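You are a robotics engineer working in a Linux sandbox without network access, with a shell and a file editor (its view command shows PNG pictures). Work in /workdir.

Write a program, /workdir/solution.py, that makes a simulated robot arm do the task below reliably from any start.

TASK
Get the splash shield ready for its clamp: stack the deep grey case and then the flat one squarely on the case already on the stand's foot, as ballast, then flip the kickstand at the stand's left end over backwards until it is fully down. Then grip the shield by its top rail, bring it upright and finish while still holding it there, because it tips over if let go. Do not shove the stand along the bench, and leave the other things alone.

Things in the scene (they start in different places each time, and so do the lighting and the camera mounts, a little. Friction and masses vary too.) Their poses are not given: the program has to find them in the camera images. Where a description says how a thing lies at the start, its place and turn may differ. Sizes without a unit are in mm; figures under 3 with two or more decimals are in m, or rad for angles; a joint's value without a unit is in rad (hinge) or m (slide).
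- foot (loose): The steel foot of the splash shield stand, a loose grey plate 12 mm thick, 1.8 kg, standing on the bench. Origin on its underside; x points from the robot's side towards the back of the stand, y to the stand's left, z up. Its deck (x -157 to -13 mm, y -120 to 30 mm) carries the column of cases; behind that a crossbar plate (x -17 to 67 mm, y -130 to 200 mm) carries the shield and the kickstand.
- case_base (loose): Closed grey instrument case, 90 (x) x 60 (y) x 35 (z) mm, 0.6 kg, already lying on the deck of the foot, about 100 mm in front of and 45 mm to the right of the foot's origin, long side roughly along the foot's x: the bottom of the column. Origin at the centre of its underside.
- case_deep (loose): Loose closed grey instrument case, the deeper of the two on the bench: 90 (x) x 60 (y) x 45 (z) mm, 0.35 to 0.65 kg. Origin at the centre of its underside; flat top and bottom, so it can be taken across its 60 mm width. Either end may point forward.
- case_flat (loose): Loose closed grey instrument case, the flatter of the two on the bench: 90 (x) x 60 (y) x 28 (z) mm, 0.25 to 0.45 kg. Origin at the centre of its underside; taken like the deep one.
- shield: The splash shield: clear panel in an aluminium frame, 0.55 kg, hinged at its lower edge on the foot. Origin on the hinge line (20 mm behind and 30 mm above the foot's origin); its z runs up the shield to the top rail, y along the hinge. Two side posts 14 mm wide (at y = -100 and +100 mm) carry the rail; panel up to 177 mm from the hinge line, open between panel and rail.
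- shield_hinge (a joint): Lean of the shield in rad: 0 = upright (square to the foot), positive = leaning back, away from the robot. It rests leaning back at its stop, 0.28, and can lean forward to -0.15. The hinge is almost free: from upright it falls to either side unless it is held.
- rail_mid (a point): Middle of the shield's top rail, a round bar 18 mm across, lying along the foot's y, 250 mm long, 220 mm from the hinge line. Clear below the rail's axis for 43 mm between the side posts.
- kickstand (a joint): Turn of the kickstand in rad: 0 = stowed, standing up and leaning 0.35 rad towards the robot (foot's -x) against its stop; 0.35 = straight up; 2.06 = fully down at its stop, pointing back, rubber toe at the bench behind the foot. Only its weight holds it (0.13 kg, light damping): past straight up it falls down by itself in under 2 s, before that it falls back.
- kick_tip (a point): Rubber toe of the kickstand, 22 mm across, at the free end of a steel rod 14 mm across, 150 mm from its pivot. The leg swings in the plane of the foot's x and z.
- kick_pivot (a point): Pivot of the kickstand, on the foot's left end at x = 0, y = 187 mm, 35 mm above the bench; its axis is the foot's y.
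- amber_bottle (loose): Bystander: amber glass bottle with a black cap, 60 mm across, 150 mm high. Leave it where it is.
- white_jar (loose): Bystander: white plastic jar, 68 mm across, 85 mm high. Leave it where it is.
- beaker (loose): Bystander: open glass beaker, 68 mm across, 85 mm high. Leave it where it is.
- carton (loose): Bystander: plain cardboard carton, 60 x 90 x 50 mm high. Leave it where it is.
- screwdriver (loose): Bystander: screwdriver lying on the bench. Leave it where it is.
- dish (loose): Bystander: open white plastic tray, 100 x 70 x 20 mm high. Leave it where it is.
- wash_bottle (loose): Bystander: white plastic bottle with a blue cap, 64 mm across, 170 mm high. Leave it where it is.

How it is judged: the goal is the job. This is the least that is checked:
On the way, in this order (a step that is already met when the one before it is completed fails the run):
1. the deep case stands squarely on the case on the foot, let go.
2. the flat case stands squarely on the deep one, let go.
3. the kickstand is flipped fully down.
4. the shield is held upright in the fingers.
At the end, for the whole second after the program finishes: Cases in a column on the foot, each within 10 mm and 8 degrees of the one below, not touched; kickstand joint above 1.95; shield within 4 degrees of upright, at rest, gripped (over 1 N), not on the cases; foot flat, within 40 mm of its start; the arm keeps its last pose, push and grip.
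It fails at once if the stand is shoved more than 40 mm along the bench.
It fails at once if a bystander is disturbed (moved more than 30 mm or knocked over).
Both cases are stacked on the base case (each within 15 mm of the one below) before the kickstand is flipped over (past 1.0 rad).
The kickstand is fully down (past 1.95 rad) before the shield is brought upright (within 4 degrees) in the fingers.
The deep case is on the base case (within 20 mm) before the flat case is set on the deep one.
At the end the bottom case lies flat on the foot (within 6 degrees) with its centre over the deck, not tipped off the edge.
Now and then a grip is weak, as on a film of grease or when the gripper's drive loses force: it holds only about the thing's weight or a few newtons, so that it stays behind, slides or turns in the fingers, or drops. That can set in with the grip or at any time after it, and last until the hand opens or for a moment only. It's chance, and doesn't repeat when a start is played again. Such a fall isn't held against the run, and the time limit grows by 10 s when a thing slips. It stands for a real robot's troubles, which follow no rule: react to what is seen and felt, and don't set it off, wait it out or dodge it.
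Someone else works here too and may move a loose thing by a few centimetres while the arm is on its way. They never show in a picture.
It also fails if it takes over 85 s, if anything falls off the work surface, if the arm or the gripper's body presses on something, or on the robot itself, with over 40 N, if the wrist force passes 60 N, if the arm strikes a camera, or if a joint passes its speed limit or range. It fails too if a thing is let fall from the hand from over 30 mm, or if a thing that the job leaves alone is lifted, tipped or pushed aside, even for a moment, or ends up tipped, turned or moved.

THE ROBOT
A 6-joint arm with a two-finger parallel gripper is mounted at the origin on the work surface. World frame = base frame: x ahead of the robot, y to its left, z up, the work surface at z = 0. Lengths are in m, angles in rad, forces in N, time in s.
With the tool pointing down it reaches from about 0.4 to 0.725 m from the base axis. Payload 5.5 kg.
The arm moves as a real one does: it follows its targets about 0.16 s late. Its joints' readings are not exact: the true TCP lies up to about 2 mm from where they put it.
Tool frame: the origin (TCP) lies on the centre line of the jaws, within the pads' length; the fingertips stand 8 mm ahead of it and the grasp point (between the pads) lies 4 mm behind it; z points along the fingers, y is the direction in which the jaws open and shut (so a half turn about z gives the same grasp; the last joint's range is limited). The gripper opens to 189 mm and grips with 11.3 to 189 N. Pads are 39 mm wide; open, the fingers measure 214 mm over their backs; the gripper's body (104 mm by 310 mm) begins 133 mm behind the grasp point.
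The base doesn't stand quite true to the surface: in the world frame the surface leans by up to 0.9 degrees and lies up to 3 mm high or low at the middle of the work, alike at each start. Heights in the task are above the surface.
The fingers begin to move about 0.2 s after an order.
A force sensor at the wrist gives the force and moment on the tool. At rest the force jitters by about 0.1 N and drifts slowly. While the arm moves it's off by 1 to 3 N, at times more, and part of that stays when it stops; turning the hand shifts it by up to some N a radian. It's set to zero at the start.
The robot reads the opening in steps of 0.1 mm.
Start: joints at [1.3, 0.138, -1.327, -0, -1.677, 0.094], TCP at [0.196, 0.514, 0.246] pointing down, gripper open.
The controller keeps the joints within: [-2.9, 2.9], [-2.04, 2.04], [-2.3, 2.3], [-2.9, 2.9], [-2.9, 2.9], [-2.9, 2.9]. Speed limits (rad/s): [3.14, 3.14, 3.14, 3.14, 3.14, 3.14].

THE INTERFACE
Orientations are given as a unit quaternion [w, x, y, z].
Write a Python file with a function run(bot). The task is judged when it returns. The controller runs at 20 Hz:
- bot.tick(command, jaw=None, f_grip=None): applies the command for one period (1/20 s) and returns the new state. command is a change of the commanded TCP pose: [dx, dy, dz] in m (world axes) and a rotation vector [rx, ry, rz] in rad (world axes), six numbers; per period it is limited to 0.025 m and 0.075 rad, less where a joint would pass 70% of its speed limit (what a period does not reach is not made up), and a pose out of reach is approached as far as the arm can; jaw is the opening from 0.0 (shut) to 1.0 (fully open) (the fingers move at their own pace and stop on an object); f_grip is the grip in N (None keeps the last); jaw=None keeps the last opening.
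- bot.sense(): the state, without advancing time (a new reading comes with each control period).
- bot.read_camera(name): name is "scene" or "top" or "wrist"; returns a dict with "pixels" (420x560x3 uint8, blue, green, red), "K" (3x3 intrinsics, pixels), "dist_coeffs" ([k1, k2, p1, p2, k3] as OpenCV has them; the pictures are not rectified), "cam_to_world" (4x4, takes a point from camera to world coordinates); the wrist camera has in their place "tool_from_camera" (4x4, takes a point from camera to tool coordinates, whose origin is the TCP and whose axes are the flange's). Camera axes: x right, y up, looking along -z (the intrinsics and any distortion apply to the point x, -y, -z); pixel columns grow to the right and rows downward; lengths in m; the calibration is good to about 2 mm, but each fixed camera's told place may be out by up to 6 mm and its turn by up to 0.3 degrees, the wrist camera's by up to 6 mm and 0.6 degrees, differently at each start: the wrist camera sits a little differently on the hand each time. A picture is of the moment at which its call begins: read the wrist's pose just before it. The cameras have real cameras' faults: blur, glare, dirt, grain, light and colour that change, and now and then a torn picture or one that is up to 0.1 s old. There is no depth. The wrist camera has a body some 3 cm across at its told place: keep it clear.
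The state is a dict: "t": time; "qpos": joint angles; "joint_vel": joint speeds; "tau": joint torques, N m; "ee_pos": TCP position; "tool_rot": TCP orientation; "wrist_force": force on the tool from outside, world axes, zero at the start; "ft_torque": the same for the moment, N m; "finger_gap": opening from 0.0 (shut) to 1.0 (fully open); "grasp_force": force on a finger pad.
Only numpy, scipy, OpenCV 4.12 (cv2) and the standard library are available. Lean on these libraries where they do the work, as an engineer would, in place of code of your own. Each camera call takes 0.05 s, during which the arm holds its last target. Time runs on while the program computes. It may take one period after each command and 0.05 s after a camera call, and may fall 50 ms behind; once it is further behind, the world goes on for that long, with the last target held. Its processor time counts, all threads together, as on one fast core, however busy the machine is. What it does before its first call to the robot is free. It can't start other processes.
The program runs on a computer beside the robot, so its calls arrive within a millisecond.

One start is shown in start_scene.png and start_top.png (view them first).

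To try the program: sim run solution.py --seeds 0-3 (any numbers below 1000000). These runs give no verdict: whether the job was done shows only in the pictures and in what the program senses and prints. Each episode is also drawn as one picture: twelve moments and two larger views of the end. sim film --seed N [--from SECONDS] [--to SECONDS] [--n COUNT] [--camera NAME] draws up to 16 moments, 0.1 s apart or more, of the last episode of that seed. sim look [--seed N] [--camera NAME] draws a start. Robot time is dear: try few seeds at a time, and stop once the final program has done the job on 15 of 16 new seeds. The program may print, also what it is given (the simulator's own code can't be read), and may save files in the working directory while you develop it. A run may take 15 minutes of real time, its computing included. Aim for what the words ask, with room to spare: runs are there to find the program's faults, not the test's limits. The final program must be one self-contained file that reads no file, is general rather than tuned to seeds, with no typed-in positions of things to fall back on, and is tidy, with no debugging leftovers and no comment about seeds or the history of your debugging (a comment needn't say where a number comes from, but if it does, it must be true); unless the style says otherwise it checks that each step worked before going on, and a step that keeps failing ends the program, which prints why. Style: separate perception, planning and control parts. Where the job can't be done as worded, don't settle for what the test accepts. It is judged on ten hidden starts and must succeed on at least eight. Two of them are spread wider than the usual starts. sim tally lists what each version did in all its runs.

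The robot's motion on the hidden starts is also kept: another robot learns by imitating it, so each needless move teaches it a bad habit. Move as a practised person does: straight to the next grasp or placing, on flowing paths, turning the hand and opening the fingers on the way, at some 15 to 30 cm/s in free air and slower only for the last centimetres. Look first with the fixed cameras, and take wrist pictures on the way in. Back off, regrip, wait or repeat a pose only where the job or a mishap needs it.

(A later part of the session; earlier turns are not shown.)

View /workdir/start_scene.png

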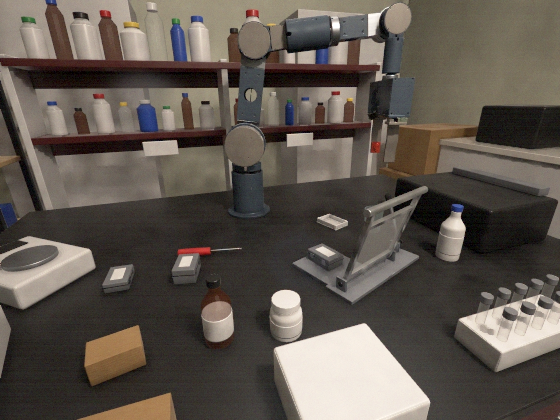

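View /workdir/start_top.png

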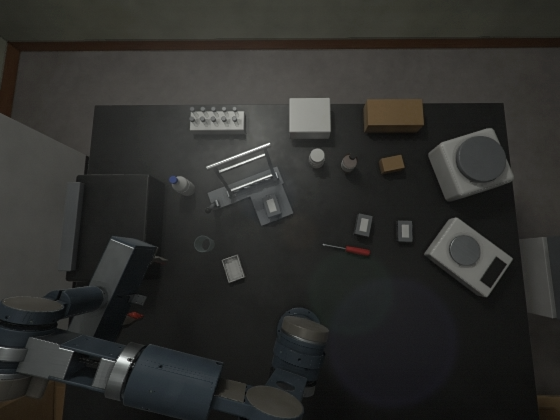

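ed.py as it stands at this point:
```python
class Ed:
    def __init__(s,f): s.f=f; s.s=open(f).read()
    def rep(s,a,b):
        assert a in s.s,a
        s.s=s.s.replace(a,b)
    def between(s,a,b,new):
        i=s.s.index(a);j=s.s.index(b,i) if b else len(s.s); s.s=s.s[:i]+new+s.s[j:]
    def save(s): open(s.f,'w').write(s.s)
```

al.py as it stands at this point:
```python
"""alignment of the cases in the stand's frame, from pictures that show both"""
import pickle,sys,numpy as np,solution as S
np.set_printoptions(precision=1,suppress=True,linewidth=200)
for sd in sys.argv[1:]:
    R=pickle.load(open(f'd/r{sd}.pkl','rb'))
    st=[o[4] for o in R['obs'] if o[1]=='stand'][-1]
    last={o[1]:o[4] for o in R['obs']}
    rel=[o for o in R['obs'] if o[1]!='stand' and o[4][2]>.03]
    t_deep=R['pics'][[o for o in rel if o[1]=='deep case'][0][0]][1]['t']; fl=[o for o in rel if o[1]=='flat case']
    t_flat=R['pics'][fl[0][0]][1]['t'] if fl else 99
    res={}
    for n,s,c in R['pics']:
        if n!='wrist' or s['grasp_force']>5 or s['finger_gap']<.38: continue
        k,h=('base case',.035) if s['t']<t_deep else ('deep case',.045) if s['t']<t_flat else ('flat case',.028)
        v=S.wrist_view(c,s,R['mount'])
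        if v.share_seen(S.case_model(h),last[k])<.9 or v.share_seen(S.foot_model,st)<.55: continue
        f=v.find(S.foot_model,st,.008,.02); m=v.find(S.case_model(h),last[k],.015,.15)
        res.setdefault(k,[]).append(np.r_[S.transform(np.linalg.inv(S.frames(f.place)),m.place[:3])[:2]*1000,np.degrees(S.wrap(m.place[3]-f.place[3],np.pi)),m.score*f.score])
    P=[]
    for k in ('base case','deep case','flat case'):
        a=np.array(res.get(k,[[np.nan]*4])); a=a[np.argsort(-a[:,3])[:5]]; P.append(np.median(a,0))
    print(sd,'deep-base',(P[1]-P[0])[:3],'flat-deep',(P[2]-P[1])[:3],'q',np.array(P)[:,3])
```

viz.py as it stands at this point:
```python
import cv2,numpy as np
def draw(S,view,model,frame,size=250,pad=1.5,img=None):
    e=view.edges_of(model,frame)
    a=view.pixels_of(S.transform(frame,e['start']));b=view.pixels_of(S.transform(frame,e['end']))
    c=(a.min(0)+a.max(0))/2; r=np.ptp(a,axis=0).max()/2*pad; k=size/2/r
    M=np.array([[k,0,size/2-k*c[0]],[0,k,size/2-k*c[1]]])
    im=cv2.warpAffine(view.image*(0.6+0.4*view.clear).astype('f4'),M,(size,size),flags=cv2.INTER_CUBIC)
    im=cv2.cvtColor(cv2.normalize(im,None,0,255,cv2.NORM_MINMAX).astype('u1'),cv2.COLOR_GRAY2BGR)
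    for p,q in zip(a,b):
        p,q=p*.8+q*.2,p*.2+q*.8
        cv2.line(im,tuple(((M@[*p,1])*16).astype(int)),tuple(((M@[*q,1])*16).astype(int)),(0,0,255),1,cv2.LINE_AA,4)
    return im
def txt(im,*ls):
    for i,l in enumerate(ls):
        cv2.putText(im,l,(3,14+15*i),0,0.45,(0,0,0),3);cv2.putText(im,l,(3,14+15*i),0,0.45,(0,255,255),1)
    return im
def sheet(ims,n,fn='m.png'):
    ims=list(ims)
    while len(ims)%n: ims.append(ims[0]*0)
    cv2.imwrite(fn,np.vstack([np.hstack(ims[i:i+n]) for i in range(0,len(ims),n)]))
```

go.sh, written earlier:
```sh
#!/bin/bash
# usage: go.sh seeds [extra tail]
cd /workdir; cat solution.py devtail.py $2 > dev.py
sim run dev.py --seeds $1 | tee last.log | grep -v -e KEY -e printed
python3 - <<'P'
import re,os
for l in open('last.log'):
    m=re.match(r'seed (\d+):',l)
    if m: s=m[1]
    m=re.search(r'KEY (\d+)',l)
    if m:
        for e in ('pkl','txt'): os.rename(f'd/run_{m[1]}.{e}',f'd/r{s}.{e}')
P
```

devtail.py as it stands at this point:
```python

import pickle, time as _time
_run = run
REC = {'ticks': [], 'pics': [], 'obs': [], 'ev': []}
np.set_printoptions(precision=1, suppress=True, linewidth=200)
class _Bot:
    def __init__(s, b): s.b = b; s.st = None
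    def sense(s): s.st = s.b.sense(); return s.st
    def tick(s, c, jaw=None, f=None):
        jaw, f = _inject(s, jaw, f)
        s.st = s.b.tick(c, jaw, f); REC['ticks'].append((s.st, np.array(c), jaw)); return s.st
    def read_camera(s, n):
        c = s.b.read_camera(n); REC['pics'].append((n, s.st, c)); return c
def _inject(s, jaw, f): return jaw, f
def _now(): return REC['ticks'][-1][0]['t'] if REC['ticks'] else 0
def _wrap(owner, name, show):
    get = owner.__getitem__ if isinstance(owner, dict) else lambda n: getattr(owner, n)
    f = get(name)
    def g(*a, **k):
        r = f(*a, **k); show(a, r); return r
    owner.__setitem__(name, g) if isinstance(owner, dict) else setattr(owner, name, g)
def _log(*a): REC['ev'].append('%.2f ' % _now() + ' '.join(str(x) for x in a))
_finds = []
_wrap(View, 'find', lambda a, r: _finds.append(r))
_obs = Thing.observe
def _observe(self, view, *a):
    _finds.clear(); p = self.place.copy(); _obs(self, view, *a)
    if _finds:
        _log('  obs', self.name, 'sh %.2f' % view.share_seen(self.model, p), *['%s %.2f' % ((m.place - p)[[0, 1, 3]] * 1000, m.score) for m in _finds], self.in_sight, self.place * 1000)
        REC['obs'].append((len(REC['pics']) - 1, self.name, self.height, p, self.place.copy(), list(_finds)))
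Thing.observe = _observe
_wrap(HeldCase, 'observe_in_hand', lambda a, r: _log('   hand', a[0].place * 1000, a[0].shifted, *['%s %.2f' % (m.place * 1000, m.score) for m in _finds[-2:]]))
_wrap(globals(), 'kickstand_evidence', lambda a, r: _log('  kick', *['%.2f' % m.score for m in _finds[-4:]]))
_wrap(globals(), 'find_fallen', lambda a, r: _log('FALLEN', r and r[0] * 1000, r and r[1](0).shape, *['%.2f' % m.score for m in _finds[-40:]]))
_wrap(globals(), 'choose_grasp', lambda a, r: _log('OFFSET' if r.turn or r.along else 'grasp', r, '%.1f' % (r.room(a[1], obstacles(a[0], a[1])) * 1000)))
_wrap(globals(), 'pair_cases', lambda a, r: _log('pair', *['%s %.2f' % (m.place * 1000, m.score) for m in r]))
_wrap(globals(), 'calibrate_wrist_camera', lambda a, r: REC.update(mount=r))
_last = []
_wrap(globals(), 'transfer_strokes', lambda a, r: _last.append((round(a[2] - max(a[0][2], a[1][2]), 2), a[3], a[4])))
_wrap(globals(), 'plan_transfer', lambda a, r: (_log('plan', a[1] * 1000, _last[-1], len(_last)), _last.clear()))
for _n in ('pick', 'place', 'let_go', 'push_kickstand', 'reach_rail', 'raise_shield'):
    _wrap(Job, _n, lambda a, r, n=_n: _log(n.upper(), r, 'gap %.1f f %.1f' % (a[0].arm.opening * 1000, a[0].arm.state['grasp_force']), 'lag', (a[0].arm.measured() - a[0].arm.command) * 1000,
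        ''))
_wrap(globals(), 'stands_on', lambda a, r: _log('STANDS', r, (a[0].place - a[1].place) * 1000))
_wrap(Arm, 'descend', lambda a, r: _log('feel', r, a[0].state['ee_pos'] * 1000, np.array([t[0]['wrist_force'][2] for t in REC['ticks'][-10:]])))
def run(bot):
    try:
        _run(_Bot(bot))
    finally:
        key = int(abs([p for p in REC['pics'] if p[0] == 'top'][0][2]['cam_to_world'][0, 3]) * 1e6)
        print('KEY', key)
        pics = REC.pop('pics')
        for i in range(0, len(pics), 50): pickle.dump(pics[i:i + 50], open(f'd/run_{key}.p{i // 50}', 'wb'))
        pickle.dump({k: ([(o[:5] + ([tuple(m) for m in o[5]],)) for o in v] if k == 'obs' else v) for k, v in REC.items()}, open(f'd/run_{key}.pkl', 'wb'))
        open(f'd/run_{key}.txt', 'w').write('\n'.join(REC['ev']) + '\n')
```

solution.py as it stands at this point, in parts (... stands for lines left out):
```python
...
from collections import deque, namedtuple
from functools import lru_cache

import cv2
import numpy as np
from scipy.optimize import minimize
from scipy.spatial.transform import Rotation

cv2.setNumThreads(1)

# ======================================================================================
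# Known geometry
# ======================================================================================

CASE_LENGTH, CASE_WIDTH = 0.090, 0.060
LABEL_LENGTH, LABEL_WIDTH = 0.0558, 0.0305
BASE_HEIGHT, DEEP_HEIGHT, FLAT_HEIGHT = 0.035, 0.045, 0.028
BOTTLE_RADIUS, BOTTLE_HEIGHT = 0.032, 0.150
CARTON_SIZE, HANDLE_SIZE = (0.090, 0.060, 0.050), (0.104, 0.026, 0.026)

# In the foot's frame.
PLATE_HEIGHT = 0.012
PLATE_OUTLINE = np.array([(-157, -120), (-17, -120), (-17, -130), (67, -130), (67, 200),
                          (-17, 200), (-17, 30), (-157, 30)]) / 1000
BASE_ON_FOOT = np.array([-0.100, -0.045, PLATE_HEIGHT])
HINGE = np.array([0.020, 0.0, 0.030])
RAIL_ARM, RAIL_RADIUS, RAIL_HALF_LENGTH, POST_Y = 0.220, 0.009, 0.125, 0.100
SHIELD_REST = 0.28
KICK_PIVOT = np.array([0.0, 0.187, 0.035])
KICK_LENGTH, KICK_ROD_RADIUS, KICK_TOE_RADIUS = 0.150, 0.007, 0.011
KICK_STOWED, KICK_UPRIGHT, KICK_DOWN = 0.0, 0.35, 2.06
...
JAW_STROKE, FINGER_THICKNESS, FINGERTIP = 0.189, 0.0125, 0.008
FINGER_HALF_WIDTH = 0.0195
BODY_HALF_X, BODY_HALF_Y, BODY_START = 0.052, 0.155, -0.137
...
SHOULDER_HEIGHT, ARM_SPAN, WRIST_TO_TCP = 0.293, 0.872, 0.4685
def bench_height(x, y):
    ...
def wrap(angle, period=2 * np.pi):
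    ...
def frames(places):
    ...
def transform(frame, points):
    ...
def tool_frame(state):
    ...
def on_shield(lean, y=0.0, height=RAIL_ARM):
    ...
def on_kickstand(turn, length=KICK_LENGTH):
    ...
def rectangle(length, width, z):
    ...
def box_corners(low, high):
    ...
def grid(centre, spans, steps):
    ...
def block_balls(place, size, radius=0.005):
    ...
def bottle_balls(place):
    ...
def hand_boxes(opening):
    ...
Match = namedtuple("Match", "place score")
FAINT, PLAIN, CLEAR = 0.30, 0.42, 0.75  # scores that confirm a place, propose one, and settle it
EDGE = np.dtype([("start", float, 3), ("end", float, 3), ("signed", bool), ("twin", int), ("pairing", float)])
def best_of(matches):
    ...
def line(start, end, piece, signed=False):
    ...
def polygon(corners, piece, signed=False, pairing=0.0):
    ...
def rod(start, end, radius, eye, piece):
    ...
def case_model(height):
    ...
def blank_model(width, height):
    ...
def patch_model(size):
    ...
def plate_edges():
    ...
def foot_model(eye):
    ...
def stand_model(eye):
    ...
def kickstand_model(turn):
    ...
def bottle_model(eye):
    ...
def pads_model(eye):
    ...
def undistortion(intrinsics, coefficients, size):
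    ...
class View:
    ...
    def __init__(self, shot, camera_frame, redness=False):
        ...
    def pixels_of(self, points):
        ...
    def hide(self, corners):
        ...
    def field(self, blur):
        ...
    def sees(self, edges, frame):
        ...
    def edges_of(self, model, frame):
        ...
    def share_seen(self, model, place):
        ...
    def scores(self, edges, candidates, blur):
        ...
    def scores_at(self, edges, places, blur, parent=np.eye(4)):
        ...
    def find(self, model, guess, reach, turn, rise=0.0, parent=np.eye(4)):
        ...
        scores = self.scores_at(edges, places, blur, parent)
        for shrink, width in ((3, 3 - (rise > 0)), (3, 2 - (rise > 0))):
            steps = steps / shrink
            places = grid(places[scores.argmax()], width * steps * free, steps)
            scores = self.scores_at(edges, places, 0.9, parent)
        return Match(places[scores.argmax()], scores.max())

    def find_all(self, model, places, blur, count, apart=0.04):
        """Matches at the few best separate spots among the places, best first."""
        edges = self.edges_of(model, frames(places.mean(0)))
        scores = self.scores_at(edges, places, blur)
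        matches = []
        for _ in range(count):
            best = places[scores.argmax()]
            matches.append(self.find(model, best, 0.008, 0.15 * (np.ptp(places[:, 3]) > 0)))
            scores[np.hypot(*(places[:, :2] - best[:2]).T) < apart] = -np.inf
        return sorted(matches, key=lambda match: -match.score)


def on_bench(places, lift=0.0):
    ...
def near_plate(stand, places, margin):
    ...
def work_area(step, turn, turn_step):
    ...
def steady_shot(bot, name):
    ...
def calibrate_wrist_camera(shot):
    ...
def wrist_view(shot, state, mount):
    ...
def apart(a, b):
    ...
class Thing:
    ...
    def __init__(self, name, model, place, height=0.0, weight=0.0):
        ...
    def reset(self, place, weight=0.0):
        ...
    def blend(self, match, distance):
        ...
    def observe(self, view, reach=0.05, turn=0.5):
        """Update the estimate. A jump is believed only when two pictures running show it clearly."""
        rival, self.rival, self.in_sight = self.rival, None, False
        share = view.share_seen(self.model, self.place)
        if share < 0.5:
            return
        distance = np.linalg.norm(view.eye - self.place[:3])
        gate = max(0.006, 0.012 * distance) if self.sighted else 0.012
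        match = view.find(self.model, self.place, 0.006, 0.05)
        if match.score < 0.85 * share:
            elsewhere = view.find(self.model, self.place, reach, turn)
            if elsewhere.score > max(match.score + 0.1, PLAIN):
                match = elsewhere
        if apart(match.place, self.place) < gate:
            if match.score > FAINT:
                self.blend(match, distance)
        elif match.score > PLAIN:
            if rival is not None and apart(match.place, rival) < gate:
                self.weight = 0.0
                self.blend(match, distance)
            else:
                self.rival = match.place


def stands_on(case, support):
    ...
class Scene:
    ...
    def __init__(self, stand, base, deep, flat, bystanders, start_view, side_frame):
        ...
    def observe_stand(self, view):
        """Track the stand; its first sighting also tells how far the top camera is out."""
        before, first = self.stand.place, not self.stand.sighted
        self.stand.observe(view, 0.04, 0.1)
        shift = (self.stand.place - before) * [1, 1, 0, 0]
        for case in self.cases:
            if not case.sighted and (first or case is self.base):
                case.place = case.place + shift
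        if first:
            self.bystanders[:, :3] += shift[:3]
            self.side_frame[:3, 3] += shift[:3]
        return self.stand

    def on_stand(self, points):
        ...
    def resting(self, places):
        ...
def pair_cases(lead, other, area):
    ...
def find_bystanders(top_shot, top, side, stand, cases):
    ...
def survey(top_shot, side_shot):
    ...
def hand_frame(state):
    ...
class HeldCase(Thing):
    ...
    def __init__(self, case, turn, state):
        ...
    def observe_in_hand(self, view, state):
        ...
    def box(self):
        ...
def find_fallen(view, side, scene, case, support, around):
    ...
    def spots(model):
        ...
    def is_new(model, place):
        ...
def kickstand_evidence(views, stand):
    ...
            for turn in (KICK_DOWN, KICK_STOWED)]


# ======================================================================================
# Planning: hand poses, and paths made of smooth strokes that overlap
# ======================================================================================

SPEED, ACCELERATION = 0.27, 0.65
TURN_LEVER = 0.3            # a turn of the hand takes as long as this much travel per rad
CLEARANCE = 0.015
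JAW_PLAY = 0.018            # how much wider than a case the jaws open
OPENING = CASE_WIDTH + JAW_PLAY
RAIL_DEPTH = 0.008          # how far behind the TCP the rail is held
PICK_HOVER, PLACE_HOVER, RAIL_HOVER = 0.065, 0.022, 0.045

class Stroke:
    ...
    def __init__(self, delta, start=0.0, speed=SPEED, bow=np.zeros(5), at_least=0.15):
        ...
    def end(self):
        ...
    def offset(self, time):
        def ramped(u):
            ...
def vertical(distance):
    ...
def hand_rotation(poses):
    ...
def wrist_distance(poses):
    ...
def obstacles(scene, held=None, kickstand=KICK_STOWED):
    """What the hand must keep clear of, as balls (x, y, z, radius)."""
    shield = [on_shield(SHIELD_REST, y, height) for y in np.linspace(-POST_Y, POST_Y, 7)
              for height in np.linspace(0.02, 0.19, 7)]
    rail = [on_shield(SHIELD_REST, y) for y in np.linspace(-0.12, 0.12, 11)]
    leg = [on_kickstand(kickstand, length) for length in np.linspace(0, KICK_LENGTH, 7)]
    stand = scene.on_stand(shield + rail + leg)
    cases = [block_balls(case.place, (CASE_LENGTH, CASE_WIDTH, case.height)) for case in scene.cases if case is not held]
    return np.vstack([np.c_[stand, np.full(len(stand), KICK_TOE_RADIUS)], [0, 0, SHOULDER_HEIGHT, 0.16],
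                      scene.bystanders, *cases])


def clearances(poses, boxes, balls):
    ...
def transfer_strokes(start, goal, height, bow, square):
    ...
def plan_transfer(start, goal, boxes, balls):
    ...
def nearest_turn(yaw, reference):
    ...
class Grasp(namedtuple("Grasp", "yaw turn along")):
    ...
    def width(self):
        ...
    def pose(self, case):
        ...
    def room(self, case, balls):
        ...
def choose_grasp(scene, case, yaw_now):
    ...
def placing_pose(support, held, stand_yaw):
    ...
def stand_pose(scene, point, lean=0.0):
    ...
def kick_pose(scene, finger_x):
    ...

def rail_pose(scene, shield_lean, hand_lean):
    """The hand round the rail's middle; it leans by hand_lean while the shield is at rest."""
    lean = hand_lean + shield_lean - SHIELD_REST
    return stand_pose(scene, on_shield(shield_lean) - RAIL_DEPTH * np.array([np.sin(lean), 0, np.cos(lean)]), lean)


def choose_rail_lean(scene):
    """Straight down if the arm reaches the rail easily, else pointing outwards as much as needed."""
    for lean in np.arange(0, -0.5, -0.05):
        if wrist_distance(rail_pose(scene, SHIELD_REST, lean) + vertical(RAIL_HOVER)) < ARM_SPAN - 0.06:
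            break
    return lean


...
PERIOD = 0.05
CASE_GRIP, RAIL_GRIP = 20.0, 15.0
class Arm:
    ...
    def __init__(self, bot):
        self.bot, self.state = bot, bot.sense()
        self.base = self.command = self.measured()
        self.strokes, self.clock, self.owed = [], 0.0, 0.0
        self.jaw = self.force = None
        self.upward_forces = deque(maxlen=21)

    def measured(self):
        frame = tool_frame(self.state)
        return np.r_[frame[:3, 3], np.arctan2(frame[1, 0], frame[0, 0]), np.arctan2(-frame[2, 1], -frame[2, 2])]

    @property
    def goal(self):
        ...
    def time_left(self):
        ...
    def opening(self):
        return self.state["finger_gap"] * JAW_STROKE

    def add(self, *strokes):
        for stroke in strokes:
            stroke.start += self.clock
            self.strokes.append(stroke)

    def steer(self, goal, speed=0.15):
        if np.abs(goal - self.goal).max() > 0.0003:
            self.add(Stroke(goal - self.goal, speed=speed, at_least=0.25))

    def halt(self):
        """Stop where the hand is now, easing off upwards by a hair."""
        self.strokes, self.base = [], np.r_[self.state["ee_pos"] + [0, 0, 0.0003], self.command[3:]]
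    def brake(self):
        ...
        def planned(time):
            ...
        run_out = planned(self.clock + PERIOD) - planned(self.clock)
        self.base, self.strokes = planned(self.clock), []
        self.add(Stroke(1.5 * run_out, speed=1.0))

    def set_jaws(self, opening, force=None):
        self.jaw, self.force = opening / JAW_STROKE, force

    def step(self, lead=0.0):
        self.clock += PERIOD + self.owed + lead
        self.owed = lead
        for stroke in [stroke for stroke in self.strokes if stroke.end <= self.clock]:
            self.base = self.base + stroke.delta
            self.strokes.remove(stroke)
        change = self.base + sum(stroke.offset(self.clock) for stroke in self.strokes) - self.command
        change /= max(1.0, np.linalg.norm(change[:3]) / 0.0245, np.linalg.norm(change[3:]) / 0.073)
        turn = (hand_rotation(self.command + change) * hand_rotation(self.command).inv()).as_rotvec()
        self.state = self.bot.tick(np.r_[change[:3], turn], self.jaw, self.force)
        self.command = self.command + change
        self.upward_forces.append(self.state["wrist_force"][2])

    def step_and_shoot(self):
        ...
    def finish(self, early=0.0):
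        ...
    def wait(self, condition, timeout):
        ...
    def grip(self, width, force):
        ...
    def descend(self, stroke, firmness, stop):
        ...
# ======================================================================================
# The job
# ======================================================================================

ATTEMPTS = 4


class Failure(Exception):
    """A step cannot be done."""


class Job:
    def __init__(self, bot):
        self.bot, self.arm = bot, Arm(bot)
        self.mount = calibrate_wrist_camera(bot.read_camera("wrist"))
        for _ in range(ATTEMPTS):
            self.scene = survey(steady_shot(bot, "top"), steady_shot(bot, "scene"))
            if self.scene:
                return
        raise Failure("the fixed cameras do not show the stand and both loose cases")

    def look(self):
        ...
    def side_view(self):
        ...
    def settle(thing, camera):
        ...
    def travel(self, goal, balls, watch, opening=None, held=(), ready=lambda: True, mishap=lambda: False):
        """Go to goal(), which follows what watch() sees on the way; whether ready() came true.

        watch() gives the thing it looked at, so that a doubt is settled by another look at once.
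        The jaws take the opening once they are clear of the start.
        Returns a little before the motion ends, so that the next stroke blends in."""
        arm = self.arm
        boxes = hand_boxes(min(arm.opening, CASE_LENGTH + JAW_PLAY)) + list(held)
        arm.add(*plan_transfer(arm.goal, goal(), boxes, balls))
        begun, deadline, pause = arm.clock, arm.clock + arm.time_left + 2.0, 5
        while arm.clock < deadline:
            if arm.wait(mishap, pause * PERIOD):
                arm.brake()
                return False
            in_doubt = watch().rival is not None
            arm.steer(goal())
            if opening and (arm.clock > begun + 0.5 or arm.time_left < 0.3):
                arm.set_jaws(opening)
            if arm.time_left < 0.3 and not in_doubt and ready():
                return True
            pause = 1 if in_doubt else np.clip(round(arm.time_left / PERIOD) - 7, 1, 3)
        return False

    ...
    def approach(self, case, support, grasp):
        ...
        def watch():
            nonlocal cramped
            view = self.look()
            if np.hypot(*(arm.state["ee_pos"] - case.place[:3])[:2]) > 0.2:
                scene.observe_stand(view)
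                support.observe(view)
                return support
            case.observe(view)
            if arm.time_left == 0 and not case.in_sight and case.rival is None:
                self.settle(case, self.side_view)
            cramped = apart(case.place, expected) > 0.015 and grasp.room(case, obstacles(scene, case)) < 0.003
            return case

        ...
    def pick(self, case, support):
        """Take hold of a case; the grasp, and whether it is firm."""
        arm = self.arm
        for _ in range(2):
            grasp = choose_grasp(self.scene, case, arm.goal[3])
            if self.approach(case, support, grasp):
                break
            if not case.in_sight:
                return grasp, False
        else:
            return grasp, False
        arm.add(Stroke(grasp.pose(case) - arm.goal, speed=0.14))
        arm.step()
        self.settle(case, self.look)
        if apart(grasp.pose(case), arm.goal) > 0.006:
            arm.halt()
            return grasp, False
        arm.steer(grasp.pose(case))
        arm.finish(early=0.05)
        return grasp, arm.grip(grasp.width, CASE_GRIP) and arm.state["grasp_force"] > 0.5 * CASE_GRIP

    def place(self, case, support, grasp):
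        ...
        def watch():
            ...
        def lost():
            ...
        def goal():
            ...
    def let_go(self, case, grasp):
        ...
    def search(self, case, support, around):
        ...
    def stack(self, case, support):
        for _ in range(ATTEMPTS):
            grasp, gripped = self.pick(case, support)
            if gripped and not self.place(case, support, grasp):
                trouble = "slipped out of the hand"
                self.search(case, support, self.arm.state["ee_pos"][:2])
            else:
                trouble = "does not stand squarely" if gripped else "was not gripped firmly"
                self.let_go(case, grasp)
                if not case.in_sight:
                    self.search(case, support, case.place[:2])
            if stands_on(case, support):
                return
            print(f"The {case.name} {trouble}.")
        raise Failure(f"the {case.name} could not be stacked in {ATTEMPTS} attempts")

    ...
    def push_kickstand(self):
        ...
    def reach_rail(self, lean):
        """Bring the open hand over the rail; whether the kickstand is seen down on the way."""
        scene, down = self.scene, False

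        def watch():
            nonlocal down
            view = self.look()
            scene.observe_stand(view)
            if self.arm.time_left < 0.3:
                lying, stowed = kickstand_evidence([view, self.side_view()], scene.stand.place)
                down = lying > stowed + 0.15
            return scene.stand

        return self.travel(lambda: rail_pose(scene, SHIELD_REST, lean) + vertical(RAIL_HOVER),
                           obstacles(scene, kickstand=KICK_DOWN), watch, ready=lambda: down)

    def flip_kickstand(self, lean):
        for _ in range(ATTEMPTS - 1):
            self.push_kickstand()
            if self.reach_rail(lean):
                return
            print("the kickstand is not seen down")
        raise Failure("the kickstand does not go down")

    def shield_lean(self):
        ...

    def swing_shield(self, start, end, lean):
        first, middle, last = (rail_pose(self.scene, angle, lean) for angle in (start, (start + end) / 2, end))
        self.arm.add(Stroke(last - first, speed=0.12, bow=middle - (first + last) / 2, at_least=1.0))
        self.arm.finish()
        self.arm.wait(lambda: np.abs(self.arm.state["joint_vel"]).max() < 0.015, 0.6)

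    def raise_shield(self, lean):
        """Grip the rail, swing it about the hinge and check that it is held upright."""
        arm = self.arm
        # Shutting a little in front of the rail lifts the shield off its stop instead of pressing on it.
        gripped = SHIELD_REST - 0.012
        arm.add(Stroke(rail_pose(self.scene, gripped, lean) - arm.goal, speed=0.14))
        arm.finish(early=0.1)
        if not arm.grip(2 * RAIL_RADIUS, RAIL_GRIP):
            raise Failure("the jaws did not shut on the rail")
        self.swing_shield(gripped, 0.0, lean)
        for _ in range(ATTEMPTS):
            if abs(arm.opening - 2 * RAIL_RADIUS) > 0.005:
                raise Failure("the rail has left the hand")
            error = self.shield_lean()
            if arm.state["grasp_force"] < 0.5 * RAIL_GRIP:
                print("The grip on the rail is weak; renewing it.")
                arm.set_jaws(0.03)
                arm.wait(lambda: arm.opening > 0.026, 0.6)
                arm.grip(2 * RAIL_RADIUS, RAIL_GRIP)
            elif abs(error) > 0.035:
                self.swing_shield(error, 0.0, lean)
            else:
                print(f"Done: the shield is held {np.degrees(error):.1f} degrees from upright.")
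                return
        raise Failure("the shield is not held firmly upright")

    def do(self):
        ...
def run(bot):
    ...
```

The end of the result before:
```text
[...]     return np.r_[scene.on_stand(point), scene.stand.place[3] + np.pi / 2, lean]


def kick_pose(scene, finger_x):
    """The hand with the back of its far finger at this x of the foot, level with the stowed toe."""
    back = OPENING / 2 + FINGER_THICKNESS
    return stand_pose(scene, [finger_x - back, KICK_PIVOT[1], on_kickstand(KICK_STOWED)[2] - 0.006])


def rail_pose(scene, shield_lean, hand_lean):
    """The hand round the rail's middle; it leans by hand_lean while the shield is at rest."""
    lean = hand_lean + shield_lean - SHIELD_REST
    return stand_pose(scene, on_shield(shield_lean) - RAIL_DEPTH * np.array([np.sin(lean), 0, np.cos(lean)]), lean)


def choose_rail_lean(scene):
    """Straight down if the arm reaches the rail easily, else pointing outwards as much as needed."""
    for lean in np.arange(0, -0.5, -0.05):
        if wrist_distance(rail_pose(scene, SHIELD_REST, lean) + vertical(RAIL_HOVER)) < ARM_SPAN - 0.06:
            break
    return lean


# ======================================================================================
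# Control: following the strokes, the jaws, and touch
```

```bash
cd /workdir; python3 - <<'E'
from ed import Ed
e=Ed('solution.py');rep,between=e.rep,e.between
rep("count, apart=0.04)","count, spacing=0.04)");rep("T) < apart]","T) < spacing]")
rep('''class Failure(Exception):
    """A step cannot be done."""


''','');rep("cv2.setNumThreads(1)\n",'cv2.setNumThreads(1)\n\n\nclass Failure(Exception):\n    """A step cannot be done."""\n\n')
rep("settle it\n\n\nEDGE","settle it\nEDGE")
rep("SPEED, ACCELERATION = 0.27, 0.65\nTURN_LEVER = 0.3 ","SPEED, ACCELERATION = 0.26, 0.65\nTURN_LEVER = 0.26")
rep('''        match = view.find(self.model, self.place, 0.006, 0.05)
        if match.score < 0.85''','''        convincing = PLAIN if distance < 0.65 else CLEAR
        match = view.find(self.model, self.place, 0.006, 0.05)
        if match.score < 0.85''');rep("max(match.score + 0.1, PLAIN):\n                match = elsewhere","max(match.score + 0.1, convincing):\n                match = elsewhere");rep("        elif match.score > PLAIN:\n            if rival","        elif match.score > convincing:\n            if rival")
between('''        """Track the stand; its first''',"        return self.stand\n",'''        """Track the stand. Until the hand nears a case, it also tells how far the top camera is out."""
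        before = self.stand.place
        self.stand.observe(view, 0.04, 0.1)
        shift = (self.stand.place - before) * [1, 1, 0, 0]
        if not self.base.sighted:
            self.base.place = self.base.place + shift
        if not (self.deep.sighted or self.flat.sighted):
            self.deep.place, self.flat.place = self.deep.place + shift, self.flat.place + shift
            self.bystanders[:, :3] += shift[:3]
            self.side_frame[:3, 3] += shift[:3]
''')
rep('''            if arm.time_left == 0 and not case.in_sight and case.rival is None:
                self.settle(case, self.side_view)
''','''            if arm.time_left < 0.3 and case.rival is None and (case.weight < 5 or not case.in_sight):
                glimpsed = case.in_sight
                self.settle(case, self.side_view)
                case.in_sight |= glimpsed
''')
between('''        arm = self.arm
        for _ in range(2):
            grasp = choose''',"        arm.add(Stroke(grasp.pose(case) - arm.goal",'''        arm = self.arm
        grasp = choose_grasp(self.scene, case, arm.goal[3])
        over = self.approach(case, support, grasp)
        if not over and case.in_sight:
            grasp = choose_grasp(self.scene, case, arm.goal[3])
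            over = self.approach(case, support, grasp)
        if not over:
            return grasp, False
''')
rep('print("the kickstand is not seen down")','print("The kickstand is not seen down.")')
rep("        for _ in range(ATTEMPTS - 1):\n            self.push","        for _ in range(ATTEMPTS):\n            self.push")
rep('''        return self.travel(lambda: rail_pose(scene, SHIELD_REST, lean) + vertical(RAIL_HOVER),
                           obstacles(scene, kickstand=KICK_DOWN), watch, ready''','''        return self.travel(lambda: rail_pose(scene, SHIELD_REST, lean) + vertical(RAIL_HOVER),
                           obstacles(scene, kickstand=KICK_DOWN), watch, ready''')
between("    def raise_shield","    def do(",'''    def lift_shield(self, lean):
        """Grip the rail and swing it upright about the hinge; whether it is then firmly held there."""
        arm = self.arm
        # Shutting a little in front of the rail lifts the shield off its stop instead of pressing on it.
        gripped = SHIELD_REST - 0.012
        arm.add(Stroke(rail_pose(self.scene, gripped, lean) - arm.goal, speed=0.14))
        arm.finish(early=0.1)
        if not arm.grip(2 * RAIL_RADIUS, RAIL_GRIP):
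            return False
        self.swing_shield(gripped, 0.0, lean)
        for _ in range(ATTEMPTS):
            error = self.shield_lean()
            if abs(arm.opening - 2 * RAIL_RADIUS) > 0.005:
                return False
            if arm.state["grasp_force"] < 0.5 * RAIL_GRIP:
                print("The grip on the rail is weak; renewing it.")
                arm.set_jaws(0.03)      # still too narrow for the shield to fall
                arm.wait(lambda: arm.opening > 0.026, 0.6)
                arm.grip(2 * RAIL_RADIUS, RAIL_GRIP)
            elif abs(error) > 0.035:
                self.swing_shield(error, 0.0, lean)
            else:
                print(f"Done: the shield is held {abs(np.degrees(error)):.1f} degrees from upright.")
                return True
        raise Failure("the shield is not held firmly upright")

    def raise_shield(self, lean):
        for _ in range(ATTEMPTS):
            if self.lift_shield(lean):
                return
            print("The rail is not in the hand.")
            self.arm.set_jaws(OPENING)
            self.arm.wait(lambda: self.arm.opening > OPENING - 0.005, 1.0)
            self.reach_rail(lean)
        raise Failure("the rail could not be gripped")

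''')
rep('''    cases = [block_balls(case.place, (CASE_LENGTH, CASE_WIDTH, case.height)) for case in scene.cases if case is not held]''','''    cases = [block_balls(case.place, (CASE_LENGTH, CASE_WIDTH, case.height))
             for case in scene.cases if case is not held]''')
rep('''        self.base = self.command = self.measured()
''','''        tool = tool_frame(self.state)
        self.base = self.command = np.r_[tool[:3, 3], np.arctan2(tool[1, 0], tool[0, 0]),
                                         np.arctan2(-tool[2, 1], -tool[2, 2])]
''');between("    def measured","    @property\n    def goal","")
rep('''    def steer(self, goal, speed=0.15):
''','''    def steer(self, goal):
        """Bend the running motion so that it ends at the goal."""
''');rep("Stroke(goal - self.goal, speed=speed,","Stroke(goal - self.goal, speed=0.15,")
rep('''    def step(self, lead=0.0):
''','''    def step(self, lead=0.0):
        """One control period, running ahead of the plan by lead seconds."""
''')
rep('''def choose_rail_lean(scene):''','''def choose_rail_lean(scene):''')
rep('''class Job:
''','''class Job:
    """The steps in their order, each checked before the next."""

''')
e.save()
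e=Ed('devtail.py');e.rep("(a[0].arm.measured() - a[0].arm.command) * 1000","(a[0].arm.state['ee_pos'] - a[0].arm.command[:3]) * 1000");e.save()
E
awk 'length>120' solution.py; python3 -m pyflakes solution.py 2>&1 | head; ./go.sh 0,24,60,61,62; python3 al.py 0 24 6{0,1,2}; grep -e OFFSET -e 'PICK' d/r{0,24,60,61,62}.txt
```

```text
seed 0: ran (24.69 s, 0.24 s of it while the program computed)
  peaks (forces smoothed over 0.04 s; joint_speed as a share of its limit): {'wrist_N': 21.32, 'joint_speed': 0.41}
    Done: the shield is held 0.5 degrees from upright.
seed 24: ran (25.11 s, 0.41 s of it while the program computed)
  peaks (forces smoothed over 0.04 s; joint_speed as a share of its limit): {'wrist_N': 12.91, 'joint_speed': 0.39}; upsets: ['case_deep was moved 35 mm at 3.9 s']
    Done: the shield is held 0.3 degrees from upright.
seed 60: ran (26.63 s, 0.48 s of it while the program computed)
  peaks (forces smoothed over 0.04 s; joint_speed as a share of its limit): {'wrist_N': 23.57, 'joint_speed': 0.4}
    Done: the shield is held 0.1 degrees from upright.
seed 61: ran (24.12 s, 0.37 s of it while the program computed)
  peaks (forces smoothed over 0.04 s; joint_speed as a share of its limit): {'wrist_N': 15.36, 'joint_speed': 0.37}; upsets: ['case_deep was moved 24 mm at 4.5 s']
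    Done: the shield is held 0.2 degrees from upright.
seed 62: ran (24.42 s, 0.28 s of it while the program computed)
  peaks (forces smoothed over 0.04 s; joint_speed as a share of its limit): {'wrist_N': 18.84, 'joint_speed': 0.34}; upsets: ['case_deep was moved 25 mm at 3.8 s']
    Done: the shield is held 0.2 degrees from upright.
seed 0 drawn, picture: /workdir/pics/film_51_0.png
seed 24 drawn, picture: /workdir/pics/film_51_24.png
seed 60 drawn, picture: /workdir/pics/film_51_60.png
seed 61 drawn, picture: /workdir/pics/film_51_61.png
seed 62 drawn, picture: /workdir/pics/film_51_62.png
5 run
0 deep-base [-11.1  13.7  -3.1] flat-deep [-0.4  0.3 -0.2] q [0.2 0.5 0.5]
24 deep-base [ 1.9  3.1 -2.7] flat-deep [ 0.7 -0.2  1. ] q [0.2 0.5 0.5]
60 deep-base [-0.   0.9 -0.3] flat-deep [ 1.  -0.7  0.5] q [1.4 1.  1. ]
61 deep-base [0.2 1.5 0.9] flat-deep [0.9 1.  0.2] q [1.  1.  1.1]
62 deep-base [-0.1  0.5  3.3] flat-deep [ 0.3  0.8 -1.2] q [1.1 1.  1.1]
d/r0.txt:5.49 PICK (Grasp(yaw=np.float64(1.3916257868547426), turn=0.0, along=0), True) gap 60.0 f 32.5 lag [0.5 0.  0.9] 
d/r0.txt:13.09 PICK (Grasp(yaw=np.float64(1.3207458297452623), turn=0.0, along=0), True) gap 60.0 f 31.5 lag [0.4 0.1 0.9] 
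d/r24.txt:5.91 PICK (Grasp(yaw=np.float64(1.1790463264167466), turn=0.0, along=0), True) gap 60.0 f 31.3 lag [0.5 0.1 0.9] 
d/r24.txt:13.01 PICK (Grasp(yaw=np.float64(1.5393459610629896), turn=0.0, along=0), True) gap 60.0 f 30.2 lag [0.4 0.  0.9] 
d/r60.txt:6.78 PICK (Grasp(yaw=np.float64(-1.329748122060241), turn=0.0, along=0), True) gap 60.0 f 33.0 lag [ 0.4 -0.   0.9] 
d/r60.txt:15.43 PICK (Grasp(yaw=np.float64(1.3337680428816627), turn=0.0, along=0), True) gap 60.3 f 36.0 lag [0.3 0.2 0.7] 
d/r61.txt:6.07 PICK (Grasp(yaw=np.float64(-0.060382674346457055), turn=0.0, along=0), True) gap 60.0 f 35.1 lag [0.5 0.2 0.9] 
d/r61.txt:13.02 PICK (Grasp(yaw=np.float64(-0.7812816545127252), turn=0.0, along=0), True) gap 60.0 f 31.8 lag [0.2 0.2 0.7] 
d/r62.txt:5.36 PICK (Grasp(yaw=np.float64(-1.1513091143576124), turn=0.0, along=0), True) gap 60.0 f 33.1 lag [0.3 0.2 0.7] 
d/r62.txt:12.41 PICK (Grasp(yaw=np.float64(-1.2668228884143264), turn=0.0, along=0), True) gap 60.0 f 33.3 lag [0.4 0.  0.9]
```

```bash
cd /workdir; cat > ends.py <<'E'
import sys,glob,cv2,numpy as np
from viz import sheet,txt
ims=[]
for f in sys.argv[2:]:
    im=cv2.imread(f)[675:1125,:600]
    ims.append(txt(cv2.resize(im[160:350,20:260],None,fx=2.6,fy=2.6,interpolation=cv2.INTER_CUBIC) if sys.argv[1]=='z' else im[10:370,20:460].copy(),'',f.split('_')[-1]))
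sheet(ims,3 if sys.argv[1]=='z' else 4)
E
python3 ends.py z pics/film_51_*.png; grep -e 'base case' -e STANDS d/r0.txt | cut -c1-150|head -20; grep -e 'base case' -e STANDS d/r62.txt | cut -c1-150; sed -n '/PLACE/,+8p' d/r62.txt | head -10 | cut -c1-150
```

View /workdir/m.png

```text
1.89   obs base case sh 0.50 [  3.7  -0.5 -60. ] 0.55 True [454.2 138.5  13.4 -64.5]
2.14   obs base case sh 0.55 [ -0.5   1.  -18.9] 0.33 [  0.5  11.  -18.9] 0.26 True [454.1 138.5  13.4 -65.9]
2.39   obs base case sh 0.80 [-1. -1. 18.] 0.44 [-1. -1. 18.] 0.44 True [454.  138.4  13.4 -62.7]
2.64   obs base case sh 1.00 [ 0.  -2.8  0. ] 0.79 [ 0.  -2.8  0. ] 0.79 True [454.  136.4  13.4 -62.7]
2.89   obs base case sh 1.00 [-0.4 -1.3 16.9] 0.19 [ -8.5  40.  -33.9] 0.23 False [454.  136.4  13.4 -62.7]
3.14   obs base case sh 1.00 [  0.4  -0.9 -16.9] 0.20 [  8.  -17.9  33.7] 0.22 False [454.  136.4  13.4 -62.7]
3.39   obs base case sh 0.90 [ 0.  -1.8  0. ] 0.21 [  7.2 -20.7  34. ] 0.24 False [454.  136.4  13.4 -62.7]
7.54   obs base case sh 0.65 [ 1.1  1.1 13.9] 0.26 [  8.1 -25.1 -13.9] 0.34 False [454.  136.4  13.4 -62.7]
7.79   obs base case sh 1.00 [ 2.1  0.4 26.4] 0.17 [-46.3 -54.3 -13.2] 0.24 False [454.  136.4  13.4 -62.7]
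8.04   obs base case sh 1.00 [ 0.   0.3 25.4] 0.24 [ 0.   0.3 25.4] 0.24 False [454.  136.4  13.4 -62.7]
8.29   obs base case sh 0.80 [  0.3   1.9 -24.3] 0.25 [  0.3   1.9 -24.3] 0.25 False [454.  136.4  13.4 -62.7]
9.74 STANDS True [  0.3   0.6  35.  -12.9]
16.64 STANDS True [ 0.1  0.3 45.   2.7]
1.36   obs base case sh 0.65 [ 12.   -0.6 -22.6] 0.78 False [460.2 161.6  13.4  -4.3]
1.51   obs base case sh 1.00 [11.5 -1.1  0. ] 0.87 True [468.  160.8  13.4  -4.3]
1.76   obs base case sh 1.00 [  1.1   0.5 -20.3] 0.34 [  1.1   0.5 -20.3] 0.34 True [468.1 160.8  13.4  -5.3]
2.01   obs base case sh 1.00 [  2.    0.  -76.6] 0.90 True [469.5 160.8  13.4 -57.1]
2.26   obs base case sh 1.00 [ 0.   0.5 18.2] 0.90 True [469.5 161.1  13.4 -46.9]
2.51   obs base case sh 1.00 [-0.9  0.9 17.5] 1.22 True [468.8 161.8  13.4 -33.7]
2.76   obs base case sh 1.00 [-1.4  0.   0. ] 0.34 [  35.5   49.6 -154.5] 0.45 False [468.8 161.8  13.4 -33.7]
2.91   obs base case sh 1.00 [ -0.9   0.  -68.4] 0.73 [ -0.9   0.  -68.4] 0.73 True [468.6 161.8  13.4 -44.6]
3.16   obs base case sh 1.00 [-0.9  2.3 34.2] 0.44 [-2.3 48.1  0. ] 0.57 False [468.6 161.8  13.4 -44.6]
3.31   obs base case sh 1.00 [ -1.4   0.5 -17.1] 0.83 [ -1.4   0.5 -17.1] 0.83 True [468.3 161.9  13.4 -48.2]
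3.56   obs base case sh 0.85 [-1.8  1.3 67.4] 0.78 True [468.  162.1  13.4 -36.9]
6.66   obs base case sh 0.65 [-3.1 -0.4 14.8] 0.22 [  16.1  -18.4 -664.8] 0.30 False [468.  162.1  13.4 -36.9]
6.91   obs base case sh 0.80 [-1.4 -1.4 80.9] 0.21 [ -0.7  14.6 -67.4] 0.35 False [468.  162.1  13.4 -36.9]
7.16   obs base case sh 0.70 [-0.3  1.  99.9] 0.50 [-0.3  1.  99.9] 0.50 True [468.  162.2  13.4 -27.1]
8.66 STANDS True [ 0.7  0.5 35.  17.4]
16.46 STANDS True [ 0.4  0.5 45.   9. ]
8.36 PLACE True gap 60.0 f 20.0 lag [0.4 0.3 2.1] 
8.66   obs deep case sh 1.00 [ 0.2  0.2 18.9] 1.11 True [468.7 162.7  48.4  -9.7]
8.66 LET_GO None gap 74.0 f 0.0 lag [-0.   0.  -0.5] 
8.66 STANDS True [ 0.7  0.5 35.  17.4]
8.66 grasp Grasp(yaw=np.float64(-1.2668228884143264), turn=0.0, along=0) 67.0
8.66 plan [  357.3  -335.6    87.6 -1266.8     0. ] (np.float64(0.03), 0, False) 6
9.01   obs stand sh 0.59 [ 1.   0.  -2.7] 0.69 True [ 569.8  191.5    1.4 -107.6]
9.01   obs deep case sh 1.00 [0.  0.  9.7] 1.07 True [468.7 162.7  48.4  -4.3]
9.26   obs stand sh 0.64 [ 0.3 -0.6 -3. ] 0.79 True [ 570.   191.3    1.4 -108.8]
16.16 PLACE True gap 60.0 f 20.0 lag [0.4 0.3 2.5]
```

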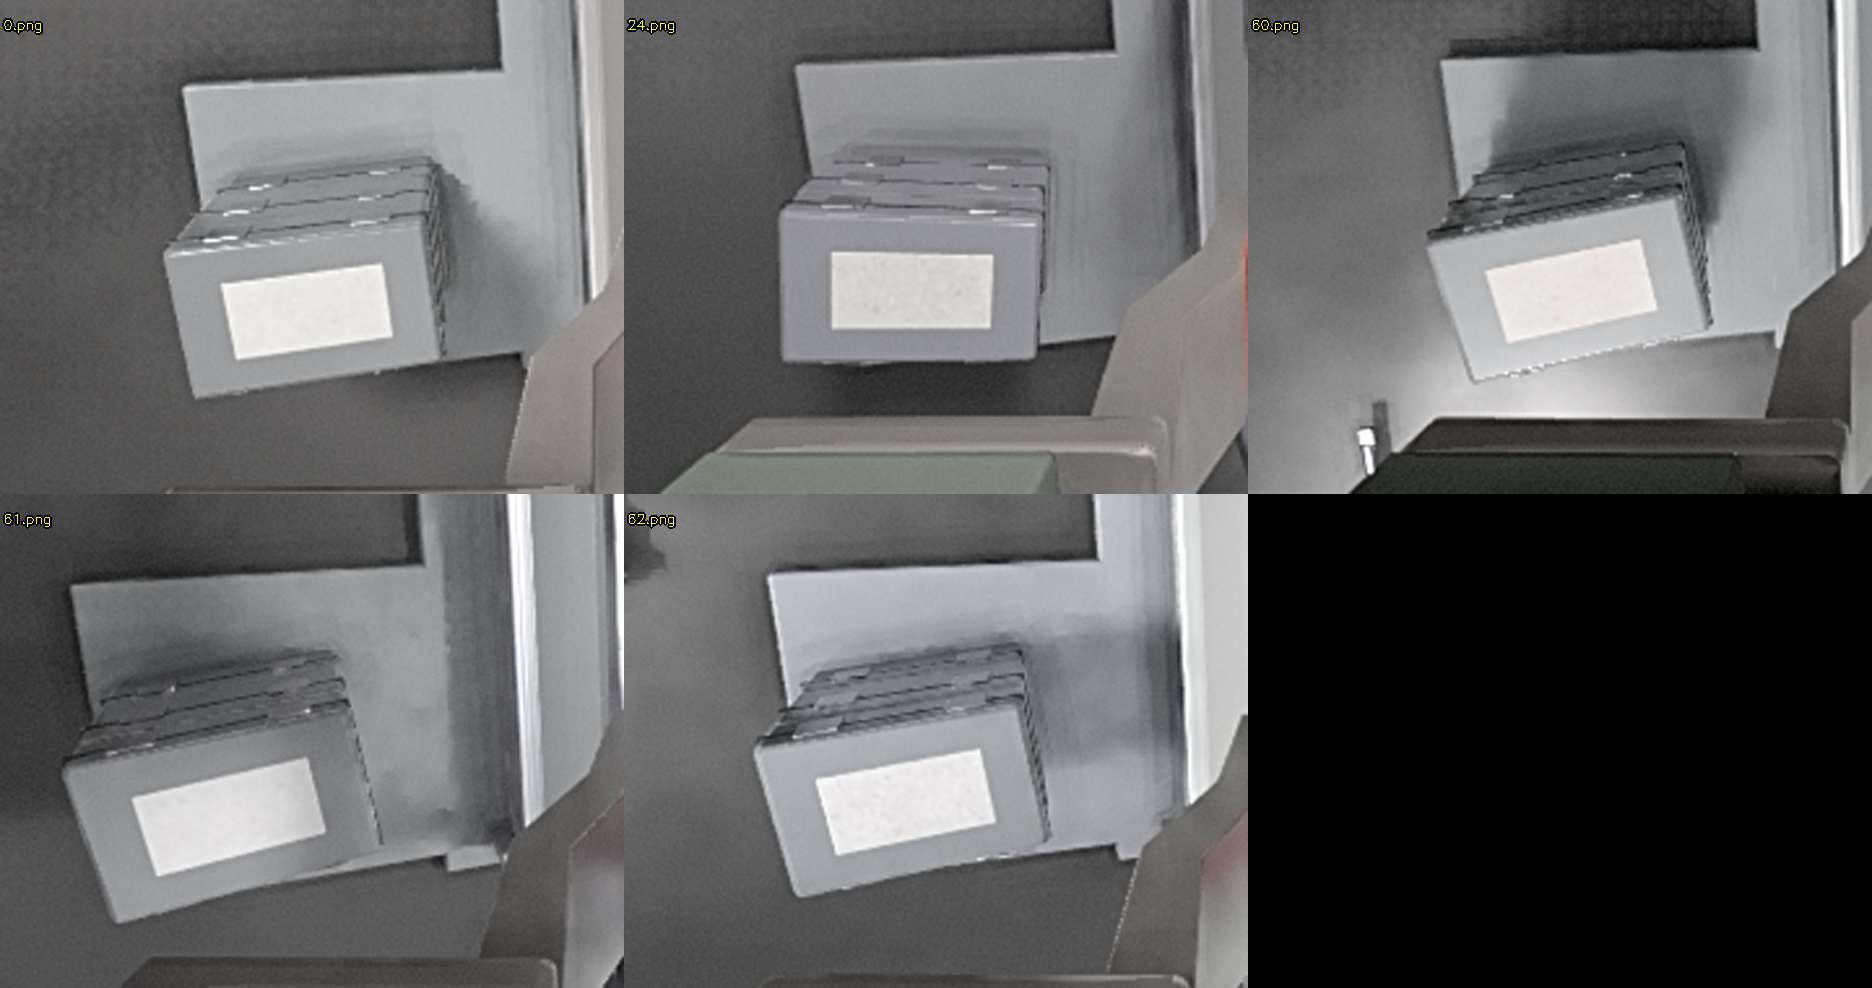

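```bash
cd /workdir; python3 - <<'E'
from ed import Ed
e=Ed('solution.py');rep,between=e.rep,e.between
rep('''        convincing = PLAIN if distance < 0.65 else CLEAR
''','''        # From afar, or among the foot's edges, chance matches score higher than on the bare bench.
        on_foot = self.place[2] > bench_height(*self.place[:2]) + PLATE_HEIGHT / 2
        convincing = CLEAR if on_foot or distance > 0.65 else PLAIN
''')
rep('''                scene.observe_stand(view)
                support.observe(view)
                return support
''','''                if scene.observe_stand(view).sighted:
                    support.observe(view)
                return support
''')
e.save()
E
sim run solution.py --seeds 100-107 | grep -v -e printed -e drawn
```

```text
seed 100: ran (24.19 s, 0.39 s of it while the program computed)
  peaks (forces smoothed over 0.04 s; joint_speed as a share of its limit): {'wrist_N': 16.45, 'joint_speed': 0.42}
    Done: the shield is held 0.0 degrees from upright.
seed 101: ran (20.98 s, 0.38 s of it while the program computed)
  peaks (forces smoothed over 0.04 s; joint_speed as a share of its limit): {'wrist_N': 20.35, 'joint_speed': 0.4}
    Done: the shield is held 0.0 degrees from upright.
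seed 102: ran (25.12 s, 0.22 s of it while the program computed)
  peaks (forces smoothed over 0.04 s; joint_speed as a share of its limit): {'wrist_N': 14.01, 'joint_speed': 0.42}; upsets: ['case_deep was moved 26 mm at 3.6 s']
    The deep case was not gripped firmly.
    Done: the shield is held 0.0 degrees from upright.
seed 103: ran (23.36 s, 0.36 s of it while the program computed)
  peaks (forces smoothed over 0.04 s; joint_speed as a share of its limit): {'wrist_N': 23.23, 'joint_speed': 0.3}; upsets: ['case_deep was moved 18 mm at 3.4 s']
    Done: the shield is held 0.1 degrees from upright.
seed 104: ran (23.62 s, 0.28 s of it while the program computed)
  peaks (forces smoothed over 0.04 s; joint_speed as a share of its limit): {'wrist_N': 16.37, 'joint_speed': 0.48}
    Done: the shield is held 0.0 degrees from upright.
seed 105: ran (23.22 s, 0.78 s of it while the program computed)
  peaks (forces smoothed over 0.04 s; joint_speed as a share of its limit): {'wrist_N': 15.32, 'joint_speed': 0.45}; upsets: ['case_deep was moved 29 mm at 3.7 s']
    Done: the shield is held 0.2 degrees from upright.
seed 106: ran (25.68 s, 0.28 s of it while the program computed)
  peaks (forces smoothed over 0.04 s; joint_speed as a share of its limit): {'wrist_N': 13.3, 'joint_speed': 0.4}
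    Done: the shield is held 0.3 degrees from upright.
seed 107: ran (22.0 s, 0.45 s of it while the program computed)
  peaks (forces smoothed over 0.04 s; joint_speed as a share of its limit): {'wrist_N': 20.39, 'joint_speed': 0.35}
    Done: the shield is held 0.5 degrees from upright.
8 run
```

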